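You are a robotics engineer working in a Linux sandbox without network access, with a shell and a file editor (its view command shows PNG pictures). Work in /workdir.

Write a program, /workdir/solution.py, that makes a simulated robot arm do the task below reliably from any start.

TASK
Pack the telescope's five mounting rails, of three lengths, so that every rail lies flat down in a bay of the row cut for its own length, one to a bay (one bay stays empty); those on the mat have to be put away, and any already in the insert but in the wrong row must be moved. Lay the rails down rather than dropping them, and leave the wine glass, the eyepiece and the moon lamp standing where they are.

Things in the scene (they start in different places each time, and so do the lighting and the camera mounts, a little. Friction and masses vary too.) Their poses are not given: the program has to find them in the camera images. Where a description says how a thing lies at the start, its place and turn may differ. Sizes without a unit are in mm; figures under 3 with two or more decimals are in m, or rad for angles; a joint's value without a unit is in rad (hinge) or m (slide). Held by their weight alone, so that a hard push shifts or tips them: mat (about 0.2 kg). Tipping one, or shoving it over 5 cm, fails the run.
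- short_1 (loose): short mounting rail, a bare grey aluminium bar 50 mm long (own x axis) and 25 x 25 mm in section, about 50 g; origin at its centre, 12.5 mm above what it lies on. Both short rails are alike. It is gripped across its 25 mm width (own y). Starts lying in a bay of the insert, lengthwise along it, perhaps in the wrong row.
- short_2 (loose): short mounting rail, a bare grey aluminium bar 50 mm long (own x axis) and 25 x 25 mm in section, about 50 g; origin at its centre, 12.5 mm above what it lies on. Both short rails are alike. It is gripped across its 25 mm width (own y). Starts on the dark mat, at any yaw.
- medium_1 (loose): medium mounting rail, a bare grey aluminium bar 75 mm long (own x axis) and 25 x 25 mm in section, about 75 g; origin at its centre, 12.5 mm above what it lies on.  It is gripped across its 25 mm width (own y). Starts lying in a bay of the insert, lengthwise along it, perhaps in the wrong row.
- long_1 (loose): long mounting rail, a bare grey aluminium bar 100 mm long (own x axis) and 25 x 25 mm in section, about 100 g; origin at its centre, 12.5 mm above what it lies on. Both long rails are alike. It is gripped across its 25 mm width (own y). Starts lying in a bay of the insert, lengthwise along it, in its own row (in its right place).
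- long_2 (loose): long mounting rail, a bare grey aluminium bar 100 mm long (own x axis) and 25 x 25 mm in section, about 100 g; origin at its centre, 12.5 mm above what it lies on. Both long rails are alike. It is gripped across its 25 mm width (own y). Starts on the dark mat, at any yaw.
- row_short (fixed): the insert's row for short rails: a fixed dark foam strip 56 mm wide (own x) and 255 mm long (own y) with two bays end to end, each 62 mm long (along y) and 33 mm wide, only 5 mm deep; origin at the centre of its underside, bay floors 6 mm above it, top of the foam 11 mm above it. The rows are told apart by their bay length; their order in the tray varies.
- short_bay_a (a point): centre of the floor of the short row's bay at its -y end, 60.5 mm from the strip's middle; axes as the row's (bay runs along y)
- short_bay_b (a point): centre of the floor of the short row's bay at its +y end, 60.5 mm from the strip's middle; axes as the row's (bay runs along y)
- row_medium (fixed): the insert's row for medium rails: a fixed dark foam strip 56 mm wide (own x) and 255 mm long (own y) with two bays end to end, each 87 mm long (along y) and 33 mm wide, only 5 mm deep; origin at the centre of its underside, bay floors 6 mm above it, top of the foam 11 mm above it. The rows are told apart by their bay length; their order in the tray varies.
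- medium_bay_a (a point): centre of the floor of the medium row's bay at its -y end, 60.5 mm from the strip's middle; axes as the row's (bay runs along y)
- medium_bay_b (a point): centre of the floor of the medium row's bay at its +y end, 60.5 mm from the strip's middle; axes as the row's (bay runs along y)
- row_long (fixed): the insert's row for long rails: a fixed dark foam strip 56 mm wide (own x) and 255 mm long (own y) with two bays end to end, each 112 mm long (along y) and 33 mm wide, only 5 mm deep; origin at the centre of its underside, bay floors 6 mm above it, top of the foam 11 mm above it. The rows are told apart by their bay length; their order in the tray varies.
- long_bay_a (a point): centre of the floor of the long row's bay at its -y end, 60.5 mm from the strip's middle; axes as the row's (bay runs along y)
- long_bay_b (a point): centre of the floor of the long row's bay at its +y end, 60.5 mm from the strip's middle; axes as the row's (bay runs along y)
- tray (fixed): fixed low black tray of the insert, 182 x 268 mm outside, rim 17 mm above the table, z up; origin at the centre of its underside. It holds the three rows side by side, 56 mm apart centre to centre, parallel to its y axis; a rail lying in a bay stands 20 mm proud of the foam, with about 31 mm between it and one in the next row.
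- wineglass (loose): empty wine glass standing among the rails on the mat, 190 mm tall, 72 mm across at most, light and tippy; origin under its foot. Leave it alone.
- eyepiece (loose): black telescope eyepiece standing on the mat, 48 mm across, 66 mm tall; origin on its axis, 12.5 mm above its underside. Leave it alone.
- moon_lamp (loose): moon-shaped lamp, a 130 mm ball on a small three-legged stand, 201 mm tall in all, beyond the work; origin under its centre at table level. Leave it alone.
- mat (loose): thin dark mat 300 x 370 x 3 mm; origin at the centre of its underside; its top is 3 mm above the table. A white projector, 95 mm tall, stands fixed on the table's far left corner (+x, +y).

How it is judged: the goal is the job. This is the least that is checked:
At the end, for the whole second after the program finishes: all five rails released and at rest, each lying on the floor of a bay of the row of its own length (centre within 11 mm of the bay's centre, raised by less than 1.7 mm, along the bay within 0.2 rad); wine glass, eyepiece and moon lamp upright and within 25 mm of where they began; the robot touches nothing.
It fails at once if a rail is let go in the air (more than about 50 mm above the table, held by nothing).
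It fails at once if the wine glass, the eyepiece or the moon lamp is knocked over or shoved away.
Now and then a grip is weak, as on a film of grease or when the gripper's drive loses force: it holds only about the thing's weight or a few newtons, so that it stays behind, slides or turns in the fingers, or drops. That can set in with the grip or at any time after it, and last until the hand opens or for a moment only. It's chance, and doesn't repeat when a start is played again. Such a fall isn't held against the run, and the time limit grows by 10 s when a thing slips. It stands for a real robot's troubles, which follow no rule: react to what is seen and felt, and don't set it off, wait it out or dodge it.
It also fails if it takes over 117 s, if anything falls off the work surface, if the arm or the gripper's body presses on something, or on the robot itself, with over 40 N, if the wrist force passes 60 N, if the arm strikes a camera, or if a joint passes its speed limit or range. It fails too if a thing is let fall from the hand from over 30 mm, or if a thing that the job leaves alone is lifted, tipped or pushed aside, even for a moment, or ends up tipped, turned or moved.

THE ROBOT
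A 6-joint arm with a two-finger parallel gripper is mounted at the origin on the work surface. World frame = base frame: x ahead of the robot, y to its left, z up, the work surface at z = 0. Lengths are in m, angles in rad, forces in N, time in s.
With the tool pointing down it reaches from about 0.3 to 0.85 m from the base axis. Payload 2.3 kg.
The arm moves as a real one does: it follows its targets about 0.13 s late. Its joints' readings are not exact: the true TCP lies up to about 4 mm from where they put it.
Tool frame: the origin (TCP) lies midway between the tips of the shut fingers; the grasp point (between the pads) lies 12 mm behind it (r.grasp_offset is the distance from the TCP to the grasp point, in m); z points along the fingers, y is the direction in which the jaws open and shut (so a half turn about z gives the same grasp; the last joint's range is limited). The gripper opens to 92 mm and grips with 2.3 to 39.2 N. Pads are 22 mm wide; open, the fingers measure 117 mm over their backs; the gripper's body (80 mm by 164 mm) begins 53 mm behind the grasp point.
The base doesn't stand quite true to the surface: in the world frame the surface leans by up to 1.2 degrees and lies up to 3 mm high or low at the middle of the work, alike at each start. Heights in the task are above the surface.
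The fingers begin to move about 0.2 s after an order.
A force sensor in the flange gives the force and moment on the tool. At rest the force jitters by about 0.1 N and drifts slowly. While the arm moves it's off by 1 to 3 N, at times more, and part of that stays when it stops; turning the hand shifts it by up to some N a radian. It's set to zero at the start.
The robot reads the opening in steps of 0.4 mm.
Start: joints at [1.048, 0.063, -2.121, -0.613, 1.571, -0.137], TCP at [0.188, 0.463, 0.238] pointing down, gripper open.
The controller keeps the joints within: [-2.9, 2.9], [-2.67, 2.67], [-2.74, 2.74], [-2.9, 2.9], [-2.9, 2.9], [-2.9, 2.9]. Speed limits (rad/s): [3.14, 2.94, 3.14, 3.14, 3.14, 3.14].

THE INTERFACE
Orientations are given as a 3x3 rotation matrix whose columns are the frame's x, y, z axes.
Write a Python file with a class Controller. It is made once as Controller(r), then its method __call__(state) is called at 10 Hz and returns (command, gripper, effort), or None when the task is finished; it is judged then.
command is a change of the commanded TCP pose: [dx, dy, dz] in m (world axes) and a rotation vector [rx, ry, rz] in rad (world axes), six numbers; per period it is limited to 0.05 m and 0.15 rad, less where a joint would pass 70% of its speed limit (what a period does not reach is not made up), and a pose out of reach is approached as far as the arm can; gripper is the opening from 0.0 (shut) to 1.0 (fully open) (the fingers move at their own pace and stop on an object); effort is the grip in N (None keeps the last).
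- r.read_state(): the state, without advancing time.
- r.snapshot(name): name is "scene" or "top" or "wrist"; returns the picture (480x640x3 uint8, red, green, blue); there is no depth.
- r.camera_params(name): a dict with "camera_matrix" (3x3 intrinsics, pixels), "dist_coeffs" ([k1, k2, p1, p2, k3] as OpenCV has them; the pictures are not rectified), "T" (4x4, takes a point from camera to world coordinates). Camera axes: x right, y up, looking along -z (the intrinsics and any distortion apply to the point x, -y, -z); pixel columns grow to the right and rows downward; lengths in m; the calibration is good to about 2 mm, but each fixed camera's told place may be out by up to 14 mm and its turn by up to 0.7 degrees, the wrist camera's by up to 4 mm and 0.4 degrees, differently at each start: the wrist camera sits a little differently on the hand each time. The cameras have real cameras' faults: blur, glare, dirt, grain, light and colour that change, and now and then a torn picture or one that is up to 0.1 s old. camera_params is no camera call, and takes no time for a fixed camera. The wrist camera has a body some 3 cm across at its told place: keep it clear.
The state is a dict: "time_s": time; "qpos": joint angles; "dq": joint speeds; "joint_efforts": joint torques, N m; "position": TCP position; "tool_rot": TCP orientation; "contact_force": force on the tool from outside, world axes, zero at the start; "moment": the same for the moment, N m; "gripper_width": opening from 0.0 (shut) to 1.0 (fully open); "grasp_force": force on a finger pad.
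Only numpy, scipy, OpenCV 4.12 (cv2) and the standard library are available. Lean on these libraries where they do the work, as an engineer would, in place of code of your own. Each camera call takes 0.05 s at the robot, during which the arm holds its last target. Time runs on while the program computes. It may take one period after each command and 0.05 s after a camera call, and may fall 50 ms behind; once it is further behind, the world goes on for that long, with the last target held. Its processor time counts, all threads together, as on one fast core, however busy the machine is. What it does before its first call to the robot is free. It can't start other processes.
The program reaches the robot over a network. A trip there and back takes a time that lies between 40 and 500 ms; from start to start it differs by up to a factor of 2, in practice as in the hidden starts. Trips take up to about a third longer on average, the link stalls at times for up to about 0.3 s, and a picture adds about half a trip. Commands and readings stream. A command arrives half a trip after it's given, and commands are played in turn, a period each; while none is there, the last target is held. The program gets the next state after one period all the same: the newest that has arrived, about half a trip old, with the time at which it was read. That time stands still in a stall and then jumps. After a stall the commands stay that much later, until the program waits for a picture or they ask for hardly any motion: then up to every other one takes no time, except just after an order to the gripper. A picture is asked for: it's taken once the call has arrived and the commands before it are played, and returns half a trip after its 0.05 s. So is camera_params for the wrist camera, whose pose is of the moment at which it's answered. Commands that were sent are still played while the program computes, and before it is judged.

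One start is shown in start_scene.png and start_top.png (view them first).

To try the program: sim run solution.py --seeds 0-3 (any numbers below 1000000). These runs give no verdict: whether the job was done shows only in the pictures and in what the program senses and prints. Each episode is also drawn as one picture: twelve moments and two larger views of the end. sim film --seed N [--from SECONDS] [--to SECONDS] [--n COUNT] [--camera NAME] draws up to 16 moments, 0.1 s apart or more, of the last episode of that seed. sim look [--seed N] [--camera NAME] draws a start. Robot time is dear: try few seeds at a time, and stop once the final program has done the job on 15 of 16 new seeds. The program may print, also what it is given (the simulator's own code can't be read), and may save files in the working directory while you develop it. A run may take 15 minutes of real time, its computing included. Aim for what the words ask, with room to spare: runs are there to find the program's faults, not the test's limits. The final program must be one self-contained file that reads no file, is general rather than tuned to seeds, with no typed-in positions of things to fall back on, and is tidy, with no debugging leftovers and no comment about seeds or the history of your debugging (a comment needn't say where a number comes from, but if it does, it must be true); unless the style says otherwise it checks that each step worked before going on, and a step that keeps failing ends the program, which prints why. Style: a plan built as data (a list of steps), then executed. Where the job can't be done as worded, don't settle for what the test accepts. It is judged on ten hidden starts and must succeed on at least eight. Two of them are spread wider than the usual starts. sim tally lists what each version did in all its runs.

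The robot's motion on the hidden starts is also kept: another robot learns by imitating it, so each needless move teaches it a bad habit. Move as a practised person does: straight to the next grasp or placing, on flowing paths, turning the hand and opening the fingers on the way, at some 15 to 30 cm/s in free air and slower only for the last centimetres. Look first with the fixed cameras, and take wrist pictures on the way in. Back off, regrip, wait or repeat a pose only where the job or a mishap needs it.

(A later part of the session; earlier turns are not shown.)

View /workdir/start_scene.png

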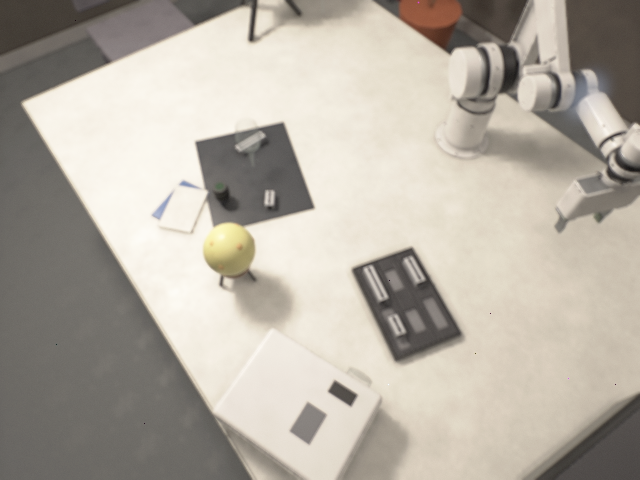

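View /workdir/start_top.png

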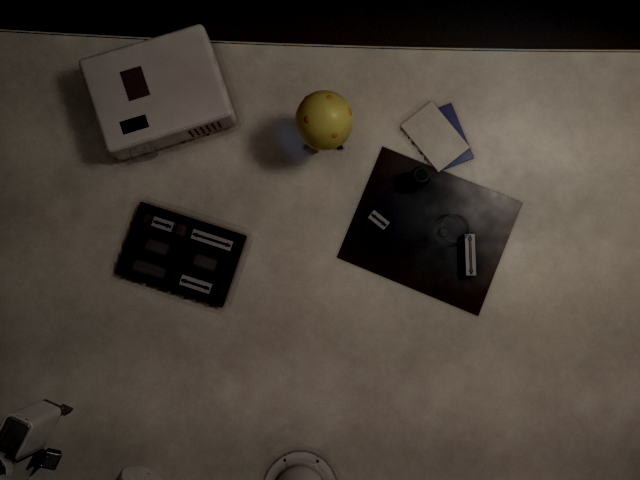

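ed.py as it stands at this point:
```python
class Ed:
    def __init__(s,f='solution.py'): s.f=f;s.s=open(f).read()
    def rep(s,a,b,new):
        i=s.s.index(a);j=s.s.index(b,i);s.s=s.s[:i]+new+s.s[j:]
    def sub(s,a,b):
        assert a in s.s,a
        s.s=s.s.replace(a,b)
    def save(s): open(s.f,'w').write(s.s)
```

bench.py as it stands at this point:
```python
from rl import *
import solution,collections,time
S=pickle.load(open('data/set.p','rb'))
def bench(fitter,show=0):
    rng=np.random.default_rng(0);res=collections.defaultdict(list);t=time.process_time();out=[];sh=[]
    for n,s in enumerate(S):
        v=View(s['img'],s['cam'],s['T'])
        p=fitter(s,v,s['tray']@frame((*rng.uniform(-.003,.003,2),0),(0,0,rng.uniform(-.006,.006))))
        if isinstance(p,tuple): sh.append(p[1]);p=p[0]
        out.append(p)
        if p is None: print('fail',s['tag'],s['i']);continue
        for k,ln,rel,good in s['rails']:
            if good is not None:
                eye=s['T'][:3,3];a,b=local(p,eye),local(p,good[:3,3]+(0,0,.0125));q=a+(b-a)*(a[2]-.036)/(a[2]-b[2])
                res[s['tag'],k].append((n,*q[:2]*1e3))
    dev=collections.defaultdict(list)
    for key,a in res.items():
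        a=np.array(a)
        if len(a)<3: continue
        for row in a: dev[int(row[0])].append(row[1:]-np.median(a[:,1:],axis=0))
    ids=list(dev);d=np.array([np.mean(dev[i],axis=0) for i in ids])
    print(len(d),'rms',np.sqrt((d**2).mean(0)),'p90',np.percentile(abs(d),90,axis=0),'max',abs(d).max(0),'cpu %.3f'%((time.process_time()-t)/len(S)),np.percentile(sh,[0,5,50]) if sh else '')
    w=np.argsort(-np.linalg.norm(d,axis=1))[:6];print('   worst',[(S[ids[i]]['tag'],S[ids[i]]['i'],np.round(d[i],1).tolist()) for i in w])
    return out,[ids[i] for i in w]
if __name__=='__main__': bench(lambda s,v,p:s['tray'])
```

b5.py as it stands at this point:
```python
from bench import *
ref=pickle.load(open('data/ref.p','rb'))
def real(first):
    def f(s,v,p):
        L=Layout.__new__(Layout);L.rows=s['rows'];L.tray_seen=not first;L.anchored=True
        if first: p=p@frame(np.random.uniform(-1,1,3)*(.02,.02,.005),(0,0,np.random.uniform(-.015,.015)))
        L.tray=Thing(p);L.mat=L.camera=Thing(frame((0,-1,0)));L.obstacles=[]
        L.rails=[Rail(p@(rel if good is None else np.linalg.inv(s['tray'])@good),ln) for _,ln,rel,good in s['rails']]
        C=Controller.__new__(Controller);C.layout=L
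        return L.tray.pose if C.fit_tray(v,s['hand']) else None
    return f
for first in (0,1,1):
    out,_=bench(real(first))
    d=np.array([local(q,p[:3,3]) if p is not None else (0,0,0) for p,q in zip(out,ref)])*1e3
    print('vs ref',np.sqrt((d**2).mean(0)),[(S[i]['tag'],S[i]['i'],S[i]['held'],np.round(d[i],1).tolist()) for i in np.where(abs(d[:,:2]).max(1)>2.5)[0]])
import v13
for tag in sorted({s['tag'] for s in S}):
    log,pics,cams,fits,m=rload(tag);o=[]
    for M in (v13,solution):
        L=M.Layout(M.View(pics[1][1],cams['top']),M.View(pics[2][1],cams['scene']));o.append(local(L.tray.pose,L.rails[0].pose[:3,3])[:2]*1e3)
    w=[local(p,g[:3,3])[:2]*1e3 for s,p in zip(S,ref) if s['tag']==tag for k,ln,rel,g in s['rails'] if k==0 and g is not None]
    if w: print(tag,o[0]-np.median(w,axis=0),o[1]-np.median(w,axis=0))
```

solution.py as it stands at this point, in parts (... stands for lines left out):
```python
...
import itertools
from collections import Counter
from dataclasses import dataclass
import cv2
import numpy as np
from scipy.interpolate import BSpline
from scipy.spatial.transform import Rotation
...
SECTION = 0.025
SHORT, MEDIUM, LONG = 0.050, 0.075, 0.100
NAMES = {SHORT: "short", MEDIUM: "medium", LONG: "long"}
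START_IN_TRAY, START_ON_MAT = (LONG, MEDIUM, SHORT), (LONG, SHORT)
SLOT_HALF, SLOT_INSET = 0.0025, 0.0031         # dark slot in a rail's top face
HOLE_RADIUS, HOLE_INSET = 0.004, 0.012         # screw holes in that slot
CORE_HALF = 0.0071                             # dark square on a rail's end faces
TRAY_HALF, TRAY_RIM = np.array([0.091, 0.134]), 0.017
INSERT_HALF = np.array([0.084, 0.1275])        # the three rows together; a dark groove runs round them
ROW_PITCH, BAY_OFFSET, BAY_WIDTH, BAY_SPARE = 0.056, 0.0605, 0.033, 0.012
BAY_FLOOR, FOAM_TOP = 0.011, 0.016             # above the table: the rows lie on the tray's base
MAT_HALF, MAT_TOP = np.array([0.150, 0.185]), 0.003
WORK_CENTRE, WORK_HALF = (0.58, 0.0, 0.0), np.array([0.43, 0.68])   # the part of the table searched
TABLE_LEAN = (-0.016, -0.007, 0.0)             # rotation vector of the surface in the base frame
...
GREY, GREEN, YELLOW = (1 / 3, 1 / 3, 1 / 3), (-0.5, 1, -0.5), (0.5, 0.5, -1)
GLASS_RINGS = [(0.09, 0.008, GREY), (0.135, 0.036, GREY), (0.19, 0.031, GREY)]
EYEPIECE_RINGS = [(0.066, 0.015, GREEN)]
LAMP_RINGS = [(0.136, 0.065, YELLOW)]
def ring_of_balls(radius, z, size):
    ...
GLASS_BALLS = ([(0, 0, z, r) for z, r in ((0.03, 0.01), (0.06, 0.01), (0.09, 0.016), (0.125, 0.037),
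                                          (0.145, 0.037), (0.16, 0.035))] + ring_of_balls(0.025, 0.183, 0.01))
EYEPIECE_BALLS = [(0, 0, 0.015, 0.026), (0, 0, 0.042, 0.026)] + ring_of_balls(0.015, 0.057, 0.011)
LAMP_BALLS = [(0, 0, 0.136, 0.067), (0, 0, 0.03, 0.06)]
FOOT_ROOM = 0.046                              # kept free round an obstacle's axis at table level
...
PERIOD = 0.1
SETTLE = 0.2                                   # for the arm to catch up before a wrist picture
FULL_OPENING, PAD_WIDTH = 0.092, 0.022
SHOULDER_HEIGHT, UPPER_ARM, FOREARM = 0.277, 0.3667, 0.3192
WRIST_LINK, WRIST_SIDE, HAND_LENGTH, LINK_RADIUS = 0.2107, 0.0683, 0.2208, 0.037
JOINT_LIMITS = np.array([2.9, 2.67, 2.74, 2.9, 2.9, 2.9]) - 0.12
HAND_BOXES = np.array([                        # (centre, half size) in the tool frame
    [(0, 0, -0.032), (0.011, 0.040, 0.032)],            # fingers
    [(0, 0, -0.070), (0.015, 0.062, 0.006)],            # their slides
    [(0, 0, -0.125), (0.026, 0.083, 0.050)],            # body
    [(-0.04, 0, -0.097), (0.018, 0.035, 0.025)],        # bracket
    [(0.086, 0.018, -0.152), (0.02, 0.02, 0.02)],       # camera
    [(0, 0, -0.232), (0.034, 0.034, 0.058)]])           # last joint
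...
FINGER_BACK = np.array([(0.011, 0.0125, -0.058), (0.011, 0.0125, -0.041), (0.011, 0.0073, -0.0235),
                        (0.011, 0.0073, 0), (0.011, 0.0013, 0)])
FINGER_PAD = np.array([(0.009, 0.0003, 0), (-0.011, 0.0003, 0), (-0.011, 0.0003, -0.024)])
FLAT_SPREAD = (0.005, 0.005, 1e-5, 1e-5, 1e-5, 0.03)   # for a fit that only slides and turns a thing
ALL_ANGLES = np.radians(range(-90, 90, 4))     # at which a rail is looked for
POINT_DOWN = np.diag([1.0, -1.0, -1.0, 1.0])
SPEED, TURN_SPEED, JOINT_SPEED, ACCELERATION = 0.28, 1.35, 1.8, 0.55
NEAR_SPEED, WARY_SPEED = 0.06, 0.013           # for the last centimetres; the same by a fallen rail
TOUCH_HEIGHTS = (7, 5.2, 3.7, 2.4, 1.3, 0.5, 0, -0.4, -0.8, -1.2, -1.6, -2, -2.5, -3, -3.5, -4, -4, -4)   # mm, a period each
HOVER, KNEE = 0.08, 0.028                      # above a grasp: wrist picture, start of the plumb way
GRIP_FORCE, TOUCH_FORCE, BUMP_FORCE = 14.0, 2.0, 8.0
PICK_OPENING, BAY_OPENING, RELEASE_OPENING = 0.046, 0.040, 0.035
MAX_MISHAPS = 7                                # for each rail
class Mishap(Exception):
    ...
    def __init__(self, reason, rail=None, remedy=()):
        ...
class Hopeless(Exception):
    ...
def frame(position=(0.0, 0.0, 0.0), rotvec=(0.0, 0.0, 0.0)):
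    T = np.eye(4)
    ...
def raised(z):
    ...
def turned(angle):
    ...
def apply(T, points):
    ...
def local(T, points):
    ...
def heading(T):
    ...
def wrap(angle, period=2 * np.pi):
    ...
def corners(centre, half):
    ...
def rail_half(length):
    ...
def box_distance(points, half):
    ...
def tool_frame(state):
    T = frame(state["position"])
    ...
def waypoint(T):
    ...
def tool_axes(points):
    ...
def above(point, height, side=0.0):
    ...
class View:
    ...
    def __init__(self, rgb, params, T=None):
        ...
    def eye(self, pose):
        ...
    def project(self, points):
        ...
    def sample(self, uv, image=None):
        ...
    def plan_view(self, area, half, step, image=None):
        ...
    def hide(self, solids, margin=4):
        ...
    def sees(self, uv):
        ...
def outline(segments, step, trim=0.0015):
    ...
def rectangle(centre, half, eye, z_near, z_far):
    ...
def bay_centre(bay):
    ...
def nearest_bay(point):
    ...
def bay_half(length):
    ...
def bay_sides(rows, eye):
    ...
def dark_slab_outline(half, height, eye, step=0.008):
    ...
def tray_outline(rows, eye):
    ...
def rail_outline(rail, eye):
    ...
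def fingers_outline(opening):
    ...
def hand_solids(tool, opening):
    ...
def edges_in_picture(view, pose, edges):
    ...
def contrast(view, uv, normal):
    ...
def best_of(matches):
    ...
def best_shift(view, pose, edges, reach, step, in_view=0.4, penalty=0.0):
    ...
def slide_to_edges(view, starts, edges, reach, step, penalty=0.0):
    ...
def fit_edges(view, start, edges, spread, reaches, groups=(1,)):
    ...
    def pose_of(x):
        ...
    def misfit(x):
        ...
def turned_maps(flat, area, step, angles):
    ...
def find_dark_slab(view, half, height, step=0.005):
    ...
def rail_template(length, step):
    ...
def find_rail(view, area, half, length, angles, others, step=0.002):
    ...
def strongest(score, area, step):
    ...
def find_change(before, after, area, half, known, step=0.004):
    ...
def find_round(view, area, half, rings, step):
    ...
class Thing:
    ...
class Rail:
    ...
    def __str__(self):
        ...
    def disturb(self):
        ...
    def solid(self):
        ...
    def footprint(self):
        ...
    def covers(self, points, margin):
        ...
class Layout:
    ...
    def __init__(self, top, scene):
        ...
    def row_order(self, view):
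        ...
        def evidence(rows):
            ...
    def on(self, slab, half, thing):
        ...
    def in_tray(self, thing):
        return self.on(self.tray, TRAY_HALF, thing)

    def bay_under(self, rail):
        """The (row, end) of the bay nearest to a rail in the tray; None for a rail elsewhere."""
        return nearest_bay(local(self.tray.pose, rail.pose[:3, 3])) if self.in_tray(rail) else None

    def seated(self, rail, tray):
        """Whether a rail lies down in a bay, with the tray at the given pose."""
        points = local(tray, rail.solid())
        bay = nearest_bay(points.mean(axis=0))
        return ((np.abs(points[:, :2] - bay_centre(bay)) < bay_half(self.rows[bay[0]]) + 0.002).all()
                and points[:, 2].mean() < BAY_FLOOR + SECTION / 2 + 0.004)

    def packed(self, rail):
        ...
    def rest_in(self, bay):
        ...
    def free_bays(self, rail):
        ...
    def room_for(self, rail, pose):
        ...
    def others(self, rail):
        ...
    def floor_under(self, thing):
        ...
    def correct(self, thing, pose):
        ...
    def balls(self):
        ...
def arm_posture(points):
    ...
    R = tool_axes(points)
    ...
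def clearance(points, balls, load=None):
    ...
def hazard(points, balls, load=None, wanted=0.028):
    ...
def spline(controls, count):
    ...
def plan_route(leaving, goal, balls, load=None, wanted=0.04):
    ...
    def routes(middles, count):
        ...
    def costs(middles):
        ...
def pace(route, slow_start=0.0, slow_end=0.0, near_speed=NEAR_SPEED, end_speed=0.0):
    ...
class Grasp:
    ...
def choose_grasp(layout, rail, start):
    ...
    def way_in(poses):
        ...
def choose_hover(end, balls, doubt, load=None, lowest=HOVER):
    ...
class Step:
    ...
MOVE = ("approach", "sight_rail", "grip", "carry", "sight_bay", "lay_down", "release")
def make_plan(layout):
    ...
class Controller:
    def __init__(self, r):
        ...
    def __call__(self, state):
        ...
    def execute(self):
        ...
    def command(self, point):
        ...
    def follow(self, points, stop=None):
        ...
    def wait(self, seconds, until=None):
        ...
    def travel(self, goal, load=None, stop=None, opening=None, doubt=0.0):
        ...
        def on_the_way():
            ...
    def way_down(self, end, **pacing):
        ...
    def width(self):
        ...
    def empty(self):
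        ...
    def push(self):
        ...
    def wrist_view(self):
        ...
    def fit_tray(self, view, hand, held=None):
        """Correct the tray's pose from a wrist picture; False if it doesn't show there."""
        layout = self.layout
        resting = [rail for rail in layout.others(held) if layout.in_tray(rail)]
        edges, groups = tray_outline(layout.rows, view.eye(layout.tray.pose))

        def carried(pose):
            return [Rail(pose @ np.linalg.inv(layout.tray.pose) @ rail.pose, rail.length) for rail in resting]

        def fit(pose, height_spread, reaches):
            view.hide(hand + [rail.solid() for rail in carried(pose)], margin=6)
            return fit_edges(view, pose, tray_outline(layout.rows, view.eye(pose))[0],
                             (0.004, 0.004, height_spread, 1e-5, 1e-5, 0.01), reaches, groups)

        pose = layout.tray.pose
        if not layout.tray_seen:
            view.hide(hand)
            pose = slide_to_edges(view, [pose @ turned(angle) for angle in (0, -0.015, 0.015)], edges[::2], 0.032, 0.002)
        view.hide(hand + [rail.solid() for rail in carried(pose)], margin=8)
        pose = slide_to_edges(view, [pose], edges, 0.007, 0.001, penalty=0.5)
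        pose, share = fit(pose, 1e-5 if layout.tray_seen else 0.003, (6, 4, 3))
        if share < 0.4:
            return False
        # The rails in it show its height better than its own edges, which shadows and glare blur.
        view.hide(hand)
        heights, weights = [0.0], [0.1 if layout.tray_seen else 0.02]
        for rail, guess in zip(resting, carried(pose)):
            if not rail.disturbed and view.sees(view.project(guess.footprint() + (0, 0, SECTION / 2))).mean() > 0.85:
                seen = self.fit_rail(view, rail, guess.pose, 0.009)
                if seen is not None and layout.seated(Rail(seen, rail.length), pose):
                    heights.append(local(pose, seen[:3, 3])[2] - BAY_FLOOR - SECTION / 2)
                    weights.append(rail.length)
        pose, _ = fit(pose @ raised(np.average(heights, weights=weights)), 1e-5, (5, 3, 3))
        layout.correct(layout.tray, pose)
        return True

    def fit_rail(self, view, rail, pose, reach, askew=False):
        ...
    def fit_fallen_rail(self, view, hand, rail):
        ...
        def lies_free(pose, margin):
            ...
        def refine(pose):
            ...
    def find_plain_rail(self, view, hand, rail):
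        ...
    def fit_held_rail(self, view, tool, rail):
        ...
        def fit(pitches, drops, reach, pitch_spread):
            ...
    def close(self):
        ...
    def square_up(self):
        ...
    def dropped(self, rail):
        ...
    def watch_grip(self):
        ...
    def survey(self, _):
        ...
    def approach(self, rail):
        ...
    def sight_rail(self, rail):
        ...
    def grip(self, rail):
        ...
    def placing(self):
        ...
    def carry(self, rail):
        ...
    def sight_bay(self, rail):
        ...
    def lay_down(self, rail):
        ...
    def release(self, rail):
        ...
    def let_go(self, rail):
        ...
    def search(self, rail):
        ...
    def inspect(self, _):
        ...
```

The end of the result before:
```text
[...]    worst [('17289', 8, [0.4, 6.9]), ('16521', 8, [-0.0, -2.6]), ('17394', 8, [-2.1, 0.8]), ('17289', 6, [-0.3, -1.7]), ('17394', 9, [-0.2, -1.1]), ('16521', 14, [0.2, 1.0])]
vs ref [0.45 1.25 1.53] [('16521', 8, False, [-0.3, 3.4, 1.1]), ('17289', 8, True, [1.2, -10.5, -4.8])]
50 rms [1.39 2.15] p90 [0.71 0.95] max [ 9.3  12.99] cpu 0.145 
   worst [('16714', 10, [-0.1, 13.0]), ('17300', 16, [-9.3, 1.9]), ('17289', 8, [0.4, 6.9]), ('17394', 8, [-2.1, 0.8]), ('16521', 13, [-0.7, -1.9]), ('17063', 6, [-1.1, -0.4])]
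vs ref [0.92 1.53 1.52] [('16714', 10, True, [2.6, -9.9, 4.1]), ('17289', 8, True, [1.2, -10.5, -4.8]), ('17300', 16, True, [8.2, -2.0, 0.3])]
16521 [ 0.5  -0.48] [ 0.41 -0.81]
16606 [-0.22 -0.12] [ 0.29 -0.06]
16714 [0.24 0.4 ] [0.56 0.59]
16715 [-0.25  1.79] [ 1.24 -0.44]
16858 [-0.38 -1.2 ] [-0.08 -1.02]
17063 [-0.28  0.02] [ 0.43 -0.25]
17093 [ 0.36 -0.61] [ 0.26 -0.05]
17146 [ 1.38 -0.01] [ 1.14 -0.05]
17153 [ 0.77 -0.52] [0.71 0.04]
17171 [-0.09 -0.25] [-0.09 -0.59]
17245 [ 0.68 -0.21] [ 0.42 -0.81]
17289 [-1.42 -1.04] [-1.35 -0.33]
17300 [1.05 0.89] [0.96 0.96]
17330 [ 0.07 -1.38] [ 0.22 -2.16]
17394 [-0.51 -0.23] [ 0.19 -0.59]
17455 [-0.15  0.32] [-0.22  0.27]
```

```bash
cd /workdir && python3 - <<'E'
from ed import Ed
e=Ed()
e.rep("        def fit(pose, height_spread, reaches):","        if share < 0.4:",'''        def fit(pose, height_spread):
            view.hide(hand + [rail.solid() for rail in carried(pose)], margin=8)
            pose = slide_to_edges(view, [pose], edges, 0.007, 0.001, penalty=0.5)
            view.hide(hand + [rail.solid() for rail in carried(pose)], margin=6)
            return fit_edges(view, pose, tray_outline(layout.rows, view.eye(pose))[0],
                             (0.004, 0.004, height_spread, 1e-5, 1e-5, 0.01), (5, 4, 3), groups)

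        pose = layout.tray.pose
        if not layout.tray_seen:
            view.hide(hand)
            starts = [pose @ turned(angle) for angle in (0, -0.015, 0.015)]
            pose = slide_to_edges(view, starts, edges[::2], 0.032, 0.002, penalty=0.5)
        pose, share = fit(pose, 1e-5 if layout.tray_seen else 0.003)
''')
e.sub("weights=weights)), 1e-5, (5, 3, 3))","weights=weights)), 1e-5)")
e.save()
s=open('b5.py').read().split("import v13")[0].replace("(0,1,1)","(0,1,1,1)")
open('b5.py','w').write(s)
E
python3 b5.py
```

```text
50 rms [0.42 0.53] p90 [0.39 0.9 ] max [2.3 2. ] cpu 0.037 
   worst [('17394', 8, [-2.3, 1.0]), ('17289', 8, [0.2, -2.0]), ('16521', 13, [-0.2, -1.7]), ('17300', 16, [-0.4, 1.2]), ('17245', 11, [0.0, -1.1]), ('17063', 6, [-1.0, 0.0])]
vs ref [0.32 0.53 0.52] []
50 rms [1.2  2.68] p90 [0.6  1.82] max [ 8.05 13.11] cpu 0.157 
   worst [('17394', 12, [0.3, -13.1]), ('16714', 10, [0.0, 10.9]), ('17300', 16, [-8.0, 2.2]), ('17289', 8, [0.4, 7.1]), ('17394', 9, [-1.7, 1.8]), ('16521', 13, [-0.8, -1.9])]
vs ref [0.78 3.62 1.6 ] [('16714', 10, True, [-0.0, -12.1, -0.8]), ('16858', 7, True, [0.4, -24.6, -4.1]), ('17093', 7, True, [-0.1, -15.3, -0.0]), ('17146', 7, False, [-1.4, -10.3, -2.9]), ('17289', 8, True, [1.2, -10.8, -4.9]), ('17300', 16, True, [6.4, -2.0, 3.1]), ('17394', 9, True, [2.4, -2.8, 2.1]), ('17394', 12, False, [0.1, 13.2, -1.1])]
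fail 16714 10
48 rms [1.21 0.62] p90 [0.52 0.74] max [8.08 2.23] cpu 0.157 
   worst [('17300', 16, [-8.1, 2.2]), ('16521', 13, [-0.7, -1.9]), ('17289', 9, [0.0, 1.7]), ('17289', 8, [0.3, -1.5]), ('17063', 6, [-1.2, -0.4]), ('17245', 6, [0.6, 0.8])]
vs ref [0.73 0.6  1.5 ] [('17300', 16, True, [6.4, -2.0, 3.1])]
50 rms [0.33 2.64] p90 [0.59 1.22] max [ 1.02 12.69] cpu 0.158 
   worst [('17394', 12, [0.3, -12.7]), ('16714', 10, [0.0, 11.1]), ('17289', 8, [0.4, 7.1]), ('17289', 6, [-0.4, -2.0]), ('16521', 13, [-0.8, -1.9]), ('17394', 11, [0.5, 1.2])]
vs ref [0.5  2.4  1.66] [('16606', 9, False, [-0.0, -11.9, -0.1]), ('16714', 10, True, [0.0, -11.8, -0.5]), ('17153', 6, True, [-0.2, 2.5, 1.4]), ('17289', 8, True, [1.3, -10.8, -5.1]), ('17300', 16, True, [3.1, -0.7, -5.7]), ('17394', 12, False, [0.2, 13.4, -2.2])]
```

```bash
cd /workdir && python3 - <<'E'
from ed import Ed
e=Ed()
e.rep("        if not layout.tray_seen:\n            view.hide(hand)","        pose, share = fit(pose",'''        if not layout.tray_seen:        # search widely, first across the bays and then along them
            view.hide(hand)
            starts = [pose @ frame((0, 0, z), (0, 0, angle)) for z in (0, -0.004, 0.004) for angle in (0, -0.012, 0.012)]
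            pose = slide_to_edges(view, starts, edges, (0.032, 0), 0.0008, penalty=0.5)
            pose = slide_to_edges(view, [pose @ raised(z) for z in (0, -0.004, 0.004)], edges, (0.002, 0.032), 0.0008, 0.5)
''')
e.save()
E
python3 b5.py
```

```text
50 rms [0.42 0.53] p90 [0.39 0.9 ] max [2.3 2. ] cpu 0.039 
   worst [('17394', 8, [-2.3, 1.0]), ('17289', 8, [0.2, -2.0]), ('16521', 13, [-0.2, -1.7]), ('17300', 16, [-0.4, 1.2]), ('17245', 11, [0.0, -1.1]), ('17063', 6, [-1.0, 0.0])]
vs ref [0.32 0.53 0.52] []
fail 16858 7
fail 17394 8
49 rms [2.21 5.  ] p90 [0.8  1.05] max [12.87 34.76] cpu 0.059 
   worst [('17394', 11, [0.0, -34.8]), ('17146', 3, [-12.9, 0.0]), ('17300', 16, [-8.0, 1.9]), ('16521', 13, [-0.7, -1.9]), ('16714', 6, [-1.6, 0.6]), ('17289', 9, [-0.0, 1.6])]
vs ref [1.44 3.54 1.54] [('17146', 3, False, [12.5, 0.3, 0.9]), ('17300', 16, True, [6.5, -1.9, 3.1]), ('17394', 11, True, [0.1, 36.3, -2.5])]
fail 17300 16
47 rms [1.95 1.17] p90 [0.74 0.94] max [12.86  7.04] cpu 0.058 
   worst [('17146', 3, [-12.9, 0.0]), ('17289', 8, [0.5, 7.0]), ('17063', 4, [-2.5, -0.9]), ('17394', 9, [1.8, 1.4]), ('16521', 13, [-0.8, -1.9]), ('17289', 6, [-0.2, -1.7])]
vs ref [1.67 1.54 2.19] [('16858', 7, True, [-10.4, 7.9, 6.6]), ('17146', 3, False, [12.5, 0.3, 0.9]), ('17289', 8, True, [1.3, -10.9, -5.2]), ('17394', 9, True, [3.9, -6.0, 11.7])]
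fail 16858 7
fail 17093 7
fail 17300 16
47 rms [1.92 0.9 ] p90 [0.64 1.75] max [12.48  3.29] cpu 0.059 
   worst [('17394', 8, [12.5, 2.2]), ('17146', 12, [3.9, 2.4]), ('17394', 9, [0.0, -3.3]), ('17289', 8, [0.3, -2.6]), ('16521', 13, [-0.7, -1.9]), ('17245', 10, [-0.3, 1.6])]
vs ref [0.94 0.98 1.89] [('17394', 8, True, [-7.6, -6.7, 10.6]), ('17394', 9, True, [-3.9, 4.1, -5.8])]
```

```bash
cd /workdir && cat > b6.py <<'E'
from bench import *
import sys
ref=pickle.load(open('data/ref.p','rb'))
V=[View(s['img'],s['cam'],s['T']) for s in S]
def run(step,pen,zs,angs,sub,maskr=False):
    rng=np.random.default_rng(1);bad=[];t=time.process_time();n=0
    for s,v,q in list(zip(S,V,ref))*2:
        k=.009 if s['held'] else .02
        p=q@frame(rng.uniform(-1,1,3)*(k,k,.005),(0,0,rng.uniform(-.012,.012)))
        e,g=tray_outline(s['rows'],v.eye(p));v.hide(s['hand'])
        p=slide_to_edges(v,[p@frame((0,0,z),(0,0,a)) for z in zs for a in angs],e[::sub],.016 if s['held'] else .032,step,pen)
        eye=v.T[:3,3];c=apply(q,(*bay_centre(nearest_bay(local(q,eye))),.016))
        a,b=local(p,eye),local(p,c);d=(a+(b-a)*(a[2]-.016)/(a[2]-b[2]))-local(q,c)
        if abs(d).max()>.005: bad.append((s['tag'],s['i'],int(s['held'])))
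    print(step,pen,zs,angs,sub,len(bad),bad,'%.2f'%((time.process_time()-t)/len(S)/2),flush=True)
A=(0,-.012,.012)
for a in [(.002,0,(0,),A,2),(.0013,0,(0,),A,2),(.0013,.5,(0,),A,2),(.0015,0,(0,-.004,.004),(0,),2),(.0015,.3,(0,-.004,.004),(0,),2),(.0015,.2,(-.003,.003),(-.006,.006),2)]: run(*a)
E
python3 b6.py
```

```text
0.002 0 (0,) (0, -0.012, 0.012) 2 7 [('16606', 9, 0), ('16714', 10, 1), ('17153', 8, 1), ('17289', 8, 1), ('17300', 16, 1), ('17289', 8, 1), ('17300', 16, 1)] 0.04
0.0013 0 (0,) (0, -0.012, 0.012) 2 5 [('16714', 10, 1), ('17153', 8, 1), ('17289', 8, 1), ('17330', 13, 1), ('17289', 8, 1)] 0.11
0.0013 0.5 (0,) (0, -0.012, 0.012) 2 13 [('16606', 6, 1), ('16606', 9, 0), ('16714', 10, 1), ('16858', 7, 1), ('17146', 7, 0), ('17153', 8, 1), ('17289', 8, 1), ('17300', 16, 1), ('17330', 13, 1), ('16714', 10, 1), ('17289', 8, 1), ('17300', 16, 1), ('17394', 12, 0)] 0.10
0.0015 0 (0, -0.004, 0.004) (0,) 2 3 [('16714', 10, 1), ('17300', 16, 1), ('17300', 16, 1)] 0.08
0.0015 0.3 (0, -0.004, 0.004) (0,) 2 4 [('16714', 10, 1), ('17289', 8, 1), ('17300', 16, 1), ('17300', 16, 1)] 0.08
0.0015 0.2 (-0.003, 0.003) (-0.006, 0.006) 2 6 [('16714', 10, 1), ('17289', 8, 1), ('17300', 16, 1), ('17394', 8, 1), ('16714', 10, 1), ('17300', 16, 1)] 0.11
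```

```bash
cd /workdir && python3 - <<'E'
from ed import Ed
e=Ed()
e.rep("        if not layout.tray_seen:        # search widely","        pose, share = fit(pose",'''        if not layout.tray_seen:
            view.hide(hand)
            starts = [pose @ raised(z) for z in (0, -0.004, 0.004)]
            pose = slide_to_edges(view, starts, edges[::2], 0.018 if layout.anchored else 0.032, 0.0015)
''')
e.save()
s=open('b5.py').read().replace("L.anchored=True","L.anchored=s['held']").replace("*(.02,.02,.005)","*((.009,.009,.005) if s['held'] else (.02,.02,.005))")
open('b5.py','w').write(s)
E
python3 b5.py; grep -n "def seated" -A8 solution.py
```

```text
50 rms [0.42 0.53] p90 [0.39 0.9 ] max [2.3 2. ] cpu 0.037 
   worst [('17394', 8, [-2.3, 1.0]), ('17289', 8, [0.2, -2.0]), ('16521', 13, [-0.2, -1.7]), ('17300', 16, [-0.4, 1.2]), ('17245', 11, [0.0, -1.1]), ('17063', 6, [-1.0, 0.0])]
vs ref [0.32 0.53 0.52] []
50 rms [0.95 1.94] p90 [0.78 1.55] max [ 4.13 12.56] cpu 0.189 
   worst [('16714', 10, [-0.2, 12.6]), ('17300', 16, [-4.1, 3.0]), ('17146', 12, [3.9, 2.4]), ('17063', 4, [-2.5, -0.8]), ('16521', 13, [-0.7, -1.9]), ('16714', 6, [-1.6, 0.4])]
vs ref [0.55 1.15 1.73] [('16714', 10, True, [1.8, -9.7, 3.6])]
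50 rms [0.82 0.64] p90 [0.45 0.79] max [5.48 2.54] cpu 0.193 
   worst [('17300', 16, [-5.5, 2.0]), ('17289', 8, [0.2, -2.5]), ('16521', 13, [-0.7, -1.9]), ('17063', 6, [-1.1, 0.0]), ('17245', 14, [0.0, -1.1]), ('17394', 8, [-0.2, -0.9])]
vs ref [0.59 0.64 1.51] [('17300', 16, True, [4.4, -1.8, 0.3])]
50 rms [1.21 1.71] p90 [0.64 0.9 ] max [ 8.13 11.18] cpu 0.203 
   worst [('16714', 10, [0.0, 11.2]), ('17300', 16, [-8.1, 1.9]), ('17289', 8, [0.2, -2.5]), ('16521', 13, [-0.7, -1.9]), ('16714', 6, [-1.6, 0.6]), ('17063', 6, [-1.1, 0.0])]
vs ref [0.77 1.13 1.53] [('16714', 10, True, [0.8, -9.5, 2.8]), ('17153', 6, True, [-0.2, 2.5, 1.4]), ('17300', 16, True, [6.6, -1.9, 3.1])]
562:    def seated(self, rail, tray):
563-        """Whether a rail lies down in a bay, with the tray at the given pose."""
564-        points = local(tray, rail.solid())
565-        bay = nearest_bay(points.mean(axis=0))
566-        return ((np.abs(points[:, :2] - bay_centre(bay)) < bay_half(self.rows[bay[0]]) + 0.002).all()
567-                and points[:, 2].mean() < BAY_FLOOR + SECTION / 2 + 0.004)
568-
569-    def packed(self, rail):
570-        return not rail.disturbed and self.in_tray(rail) and self.rows[self.bay_under(rail)[0]] == rail.length
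```

```bash
cd /workdir && python3 - <<'E'
from ed import Ed
e=Ed()
e.sub('''        """Whether a rail lies down in a bay, with the tray at the given pose."""
''','''        """Whether a rail lies down in a bay, with the tray at the given pose. One that seems to reach
        the bay's end does not count: it may rest on the edge."""
''')
e.sub("bay_half(self.rows[bay[0]]) + 0.002).all()","bay_half(self.rows[bay[0]]) + (0.002, -0.0005)).all()")
e.save()
E
cp solution.py v14.py; python3 - <<'E'
import os;os.chdir('/workdir')
from ed import Ed
e=Ed()
e.rep("        def fit(pose, height_spread):","        layout.correct(layout.tray, pose)",'''        def fit(pose, reach, height_spread=1e-5):
            view.hide(hand + [rail.solid() for rail in carried(pose)], margin=8)
            pose = slide_to_edges(view, [pose], edges, (0.007, reach), 0.001, penalty=0.5)
            view.hide(hand + [rail.solid() for rail in carried(pose)], margin=6)
            return fit_edges(view, pose, tray_outline(layout.rows, view.eye(pose))[0],
                             (0.004, 0.004, height_spread, 1e-5, 1e-5, 0.01), (5, 4, 3, 3), groups)

        pose = layout.tray.pose
        view.hide(hand)
        if not layout.tray_seen:
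            starts = [pose @ raised(z) for z in (0, -0.004, 0.004)]
            pose = slide_to_edges(view, starts, edges[::2], 0.018 if layout.anchored else 0.032, 0.0015)
            pose, _ = fit(pose, 0.007, 0.003)
            view.hide(hand)
        # The rails in it show its height better than its own edges, and keep the fit off its shadow.
        shifts, heights, weights = [], [0.0], [0.1 if layout.tray_seen else 0.02]
        for rail, guess in zip(resting, carried(pose)):
            if not rail.disturbed and view.sees(view.project(guess.footprint() + (0, 0, SECTION / 2))).mean() > 0.85:
                seen = self.fit_rail(view, rail, guess.pose, 0.01)
                if seen is not None:
                    _, y, z = local(pose, seen[:3, 3])
                    shifts.append(y - local(pose, guess.pose[:3, 3])[1])
                    heights.append(z - BAY_FLOOR - SECTION / 2)
                    weights.append(rail.length)
        pose = pose @ frame((0, np.median(shifts or [0]), np.average(heights, weights=weights)))
        pose, share = fit(pose, 0.004 if shifts else 0.007)
        if share < 0.4:
            return False
''')
e.save()
E
cat > b7.py <<'E'
from bench import *
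import v14
ref=pickle.load(open('data/ref.p','rb'))
for s,q in zip(S,ref): s['rails']=[(k,ln,rel if good is None else np.linalg.inv(q)@good,good) for k,ln,rel,good in s['rails']];s['tray']=q
def real(M,first,rng):
    def f(s,v,p):
        L=M.Layout.__new__(M.Layout);L.rows=s['rows'];L.tray_seen=not first;L.anchored=s['held'] or not first
        p=p@frame(rng.uniform(-1,1,3)*((.002,.003,.002) if not first else (.007,.007,.005) if s['held'] else (.02,.02,.005)))
        L.tray=Thing(p);L.mat=L.camera=Thing(frame((0,-1,0)));L.obstacles=[]
        L.rails=[Rail(p@frame((*rng.uniform(-.0025,.0025,2),0))@rel,ln) for _,ln,rel,good in s['rails']]
        C=M.Controller.__new__(M.Controller);C.layout=L
        return L.tray.pose if C.fit_tray(v,s['hand']) else None
    return f
for M in (v14,solution):
  print(M.__name__);rng=np.random.default_rng(3)
  for first in (0,0,0,1):
    out,_=bench(real(M,first,rng))
    d=np.array([local(q,p[:3,3]) if p is not None else (0,0,0) for p,q in zip(out,ref)])*1e3
    print('   vs ref',np.sqrt((d**2).mean(0)),[(S[i]['tag'],S[i]['i'],S[i]['held'],np.round(d[i],1).tolist()) for i in np.where(abs(d[:,:2]).max(1)>2.8)[0]])
E
python3 b7.py | grep -v worst
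```

```text
v14
50 rms [0.37 0.62] p90 [0.46 0.81] max [1.44 2.71] cpu 0.041 
   vs ref [0.41 0.69 0.91] []
50 rms [0.5  0.61] p90 [1.04 0.67] max [1.63 2.75] cpu 0.040 
   vs ref [0.52 0.69 0.99] []
50 rms [0.4  0.53] p90 [0.51 0.92] max [1.96 1.72] cpu 0.038 
   vs ref [0.43 0.69 0.98] []
50 rms [1.52 0.73] p90 [0.77 0.81] max [10.43  3.49] cpu 0.202 
   vs ref [0.81 0.69 1.59] [('17300', 16, True, [7.2, -2.5, 6.4])]
solution
50 rms [0.49 0.54] p90 [0.5  0.73] max [2.41 2.52] cpu 0.029 
   vs ref [0.42 0.7  0.92] []
50 rms [0.51 0.38] p90 [0.99 0.59] max [1.85 1.17] cpu 0.027 
   vs ref [0.44 0.67 0.97] []
50 rms [0.48 0.55] p90 [0.45 0.9 ] max [2.17 1.8 ] cpu 0.027 
   vs ref [0.44 0.59 0.97] []
50 rms [1.4  0.57] p90 [0.62 0.69] max [9.57 3.06] cpu 0.208 
   vs ref [0.8  0.61 1.35] [('17300', 16, True, [7.1, -2.4, 5.2])]
```

```bash
cd /workdir && cp data/r16714.pkl data/old16714.bin; cat solution.py devtail.py > dev.py; sim run dev.py --seeds 18,20,21
```

```text
seed 18: ran (47.61 s, 1.03 s of it while the program computed)
  peaks (forces smoothed over 0.04 s; joint_speed as a share of its limit): {'wrist_N': 12.91, 'joint_speed': 0.55}
  printed:
      0.2 survey  [0.87, 1.0, 1.0, 1.0, 0.99, 1.0, 1.0, 1.0, 0.95] (0.075, 0.1, 0.05)3
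    tag 16714
      0.6 approach medium rail [] skew 0.00 off 0 lean 0 bay (0, 1) gap 271
      4.2 sight_rail medium rail [0.62, 0.92, 0.62, 0.95]  tray [505.3 279.2  -6.4] -0.247   rail [521.6 345.   16.7]
      4.7 grip medium rail [] inhand [ 0.  -0.   0.6] [0. 0. 0.] w 25.1
      8.2 sight_bay medium rail [0.85, 0.73] inhand [-0.5  0.1  0.6] [ 0.  -0.   0.3] w 25.1 tray [503.8 279.3  -6.4] -0.250  
      8.6 lay_down medium rail [] h 0.9 cmd -2.0
     11.1 approach short rail [] skew 0.00 off 0 lean 0 bay (2, -1) gap 267
     12.8 sight_rail short rail [0.99, 0.94, 0.62, 0.93]  tray [504.8 279.2  -5.8] -0.252   rail [434.8 234.5  18.3]
     13.3 grip short rail [] inhand [ 0.  -0.   0.7] [0. 0. 0.] w 25.1
     16.9 sight_bay short rail [0.78, 1.0, 0.82] inhand [-0.  -0.1  0.7] [ 0.  0. -0.] w 25.1 tray [504.9 279.4  -5.4] -0.250  
     17.4 lay_down short rail [] h -0.8 cmd -4.0
     20.4 approach short rail [] skew 0.00 off 3 lean 30 bay (2, 1) gap 29
     22.9 sight_rail short rail [0.94]  tray [504.9 279.4  -5.4] -0.250   rail [ 468.9 -150.    18.2]
     23.4 grip short rail [] inhand [3.7 0.  0.4] [ 0. -0. -0.] w 25.1
     28.3 sight_bay short rail [0.79, 0.99, 0.87] inhand [ 5.  -0.1 -0.4] [ 0. -0.  0.] w 25.1 tray [503.4 280.1  -5.6] -0.247  
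     28.8 lay_down short rail [] h -1.0 cmd -4.0
     31.9 approach long rail [] skew 0.00 off 8 lean -20 bay (1, 1) gap 24
     34.9 sight_rail long rail [0.98]  tray [503.4 280.1  -5.6] -0.247   rail [625.6 -62.2  14.3]
     35.4 grip long rail [] inhand [-7.5 -0.   3.3] [0. 0. 0.] w 25.1
     40.1 sight_bay long rail [0.92, 0.99, 0.93, 0.75] inhand [-6.6  0.   3. ] [ 0.  -0.   0.1] w 25.1 tray [503.5 279.3  -6.1] -0.247  
     40.6 lay_down long rail [] h -1.8 cmd -4.0
     43.9 inspect  [0.98, 1.0, 0.89, 1.0, 1.0, 0.72, 0.98, 1.0, 0.89, 1.0, 1.0]  tray [504.4 279.4  -5.7] -0.248  
          long rail [ 0.7  0.6 -0.2] -0.1
          medium rail [1.2 1.3 1.7] -0.1
          short rail [ 3.   0.5 -2.3] -0.1
          long rail [0.3 0.9 0.7] 0.0
          short rail [-0.1  2.9 -0.1] -0.0
    All five rails lie in their bays.
    cpu [('approach', 0.45)]
seed 20: ran (48.11 s, 0.97 s of it while the program computed)
  peaks (forces smoothed over 0.04 s; joint_speed as a share of its limit): {'wrist_N': 13.27, 'joint_speed': 0.25}
  printed:
      0.1 survey  [0.92, 1.0, 0.98, 1.0, 0.96, 1.0, 0.99, 1.0, 0.89] (0.1, 0.05, 0.075)3
    tag 17662
      0.5 approach short rail [] skew 0.00 off 0 lean 0 bay (1, -1) gap 209
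      4.3 sight_rail short rail [0.68, 0.82, 1.0, 0.68, 1.0]  tray [494.4 279.8  -5.9] 0.011   rail [550.3 219.7  18.8]
      4.6 grip short rail [] inhand [ 0.  -0.   0.7] [0. 0. 0.] w 25.1
      8.1 sight_bay short rail [0.82, 0.95, 0.64] inhand [0.2 0.1 0.7] [-0. -0.  0.] w 25.1 tray [492.2 280.4  -5.5] 0.015  
      8.5 lay_down short rail [] h -0.3 cmd -3.0
     11.3 approach medium rail [] skew 0.00 off 0 lean 0 bay (2, 1) gap 377
     13.1 sight_rail medium rail [0.97, 0.85, 0.98]  tray [492.1 280.2  -4.7] 0.016   rail [435.8 341.8  18.4]
     13.5 grip medium rail [] inhand [ 0.  -0.   0.6] [0. 0. 0.] w 24.7
     16.9 sight_bay medium rail [0.86, 0.8] inhand [-1.   0.2  0.6] [ 0. -0. -0.] w 24.7 tray [494.1 281.3  -4.7] 0.013  
     17.3 lay_down medium rail [] h 0.2 cmd -2.5
     19.9 approach short rail [] skew 0.00 off 4 lean 40 bay (1, 1) gap 31
     23.2 sight_rail short rail [0.99]  tray [494.1 281.3  -4.7] 0.013   rail [ 466.8 -218.2   21.5]
     23.6 grip short rail [] inhand [-5.3 -0.   0.3] [ 0. -0.  0.] w 24.7
     28.8 sight_bay short rail [0.91, 0.96, 0.91] inhand [-6.2 -0.4  5.8] [ 0.1 -0.  -0.2] w 24.7 tray [492.6 279.   -4.8] 0.014  
     29.2 lay_down short rail [] h -1.9 cmd -4.0
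     32.4 approach long rail [] skew 0.00 off 0 lean 0 bay (0, 1) gap 29
     35.3 sight_rail long rail [0.95]  tray [492.6 279.   -4.8] 0.014   rail [ 657.5 -178.8   18.8]
     35.9 grip long rail [] inhand [ 0.  -0.  -1.4] [0. 0. 0.] w 25.1
     41.0 sight_bay long rail [0.8, 1.0, 0.98, 0.81] inhand [-0.3 -0.4  1.9] [ 0.   0.  -0.1] w 25.1 tray [492.  279.6  -5.3] 0.016  
     41.4 lay_down long rail [] h -2.6 cmd -4.0
     44.6 inspect  [1.0, 0.99, 1.0, 1.0, 0.7, 0.94, 1.0, 0.99, 1.0, 1.0]  tray [493.1 279.3  -5. ] 0.018  
          long rail [-1.7 -0.6  1.1] -0.1
          medium rail [3.3 1.9 0.9] -0.4
          short rail [ 0.5  2.  -0.4] -1.0
          long rail [ 0.9  1.3 -0.5] -0.2
          short rail [ 2.6 -0.5  0.6] 0.2
    All five rails lie in their bays.
    cpu [('approach', 0.46)]
seed 21: ran (37.55 s, 1.03 s of it while the program computed)
  peaks (forces smoothed over 0.04 s; joint_speed as a share of its limit): {'wrist_N': 10.19, 'joint_speed': 0.52}
  printed:
      0.1 survey  [0.91, 0.88, 1.0, 1.0, 1.0, 0.96, 1.0, 1.0, 0.88] (0.1, 0.075, 0.05)3
    tag 17498
      0.5 approach short rail [] skew 0.00 off 0 lean 0 bay (2, 1) gap 253
      3.9 sight_rail short rail [0.83, 0.86, 0.85, 0.82]  tray [564.2 263.7  -5.6] -0.241   rail [524.9 334.7  16.6]
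      4.3 grip short rail [] inhand [ 0.  -0.   0.7] [0. 0. 0.] w 26.7
      7.8 sight_bay short rail [0.86, 0.91] inhand [-0.  -0.1  0.7] [-0.  -0.  -0.2] w 25.1 tray [565.3 263.1  -5.5] -0.239  
      8.3 lay_down short rail [] h -0.8 cmd -4.0
     11.3 approach short rail [] skew 0.00 off -6 lean -30 bay (2, -1) gap 29
     14.7 sight_rail short rail [0.96]  tray [565.3 263.1  -5.5] -0.239   rail [ 665.3 -261.4   18.3]
     15.1 grip short rail [] inhand [ 5.9 -0.  -1.2] [ 0. -0.  0.] w 25.1
     20.2 sight_bay short rail [0.91, 0.92, 0.99, 0.76] inhand [ 5.6 -0.4 -1. ] [-0.2 -0.  -0.3] w 25.1 tray [563.1 261.9  -6.6] -0.237  
     20.5 lay_down short rail [] h -0.3 cmd -2.5
     23.2 approach long rail [] skew 0.00 off -4 lean -40 bay (0, 1) gap 26
     25.8 sight_rail long rail [0.97]  tray [563.1 261.9  -6.6] -0.237   rail [ 595.4 -117.4   16.9]
     26.2 grip long rail [] inhand [ 5. -0.  0.] [0. 0. 0.] w 25.1
     31.0 sight_bay long rail [0.73, 0.89, 0.94, 0.85, 0.73] inhand [ 4.2 -0.3  0.7] [-0.1 -0.  -0.1] w 25.1 tray [562.9 263.2  -6.7] -0.239  
     31.4 lay_down long rail [] h 1.0 cmd -1.2
     33.7 inspect  [0.97, 1.0, 1.0, 0.91, 0.91, 0.91, 0.97, 1.0, 1.0, 0.92]  tray [565.3 263.8  -5.9] -0.239  
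          long rail [-1.6  2.2 -0.7] -0.2
          medium rail [0.2 0.1 0.8] -0.0
          short rail [2.1 0.6 0.2] 0.1
          long rail [0.4 1.6 1.4] -0.0
          short rail [ 1.3  0.2 -1.9] 0.4
    All five rails lie in their bays.
    cpu [('approach', 0.46)]
seed 18 drawn, picture: /workdir/pics/film_40_18.png
seed 20 drawn, picture: /workdir/pics/film_40_20.png
seed 21 drawn, picture: /workdir/pics/film_40_21.png
3 run
```

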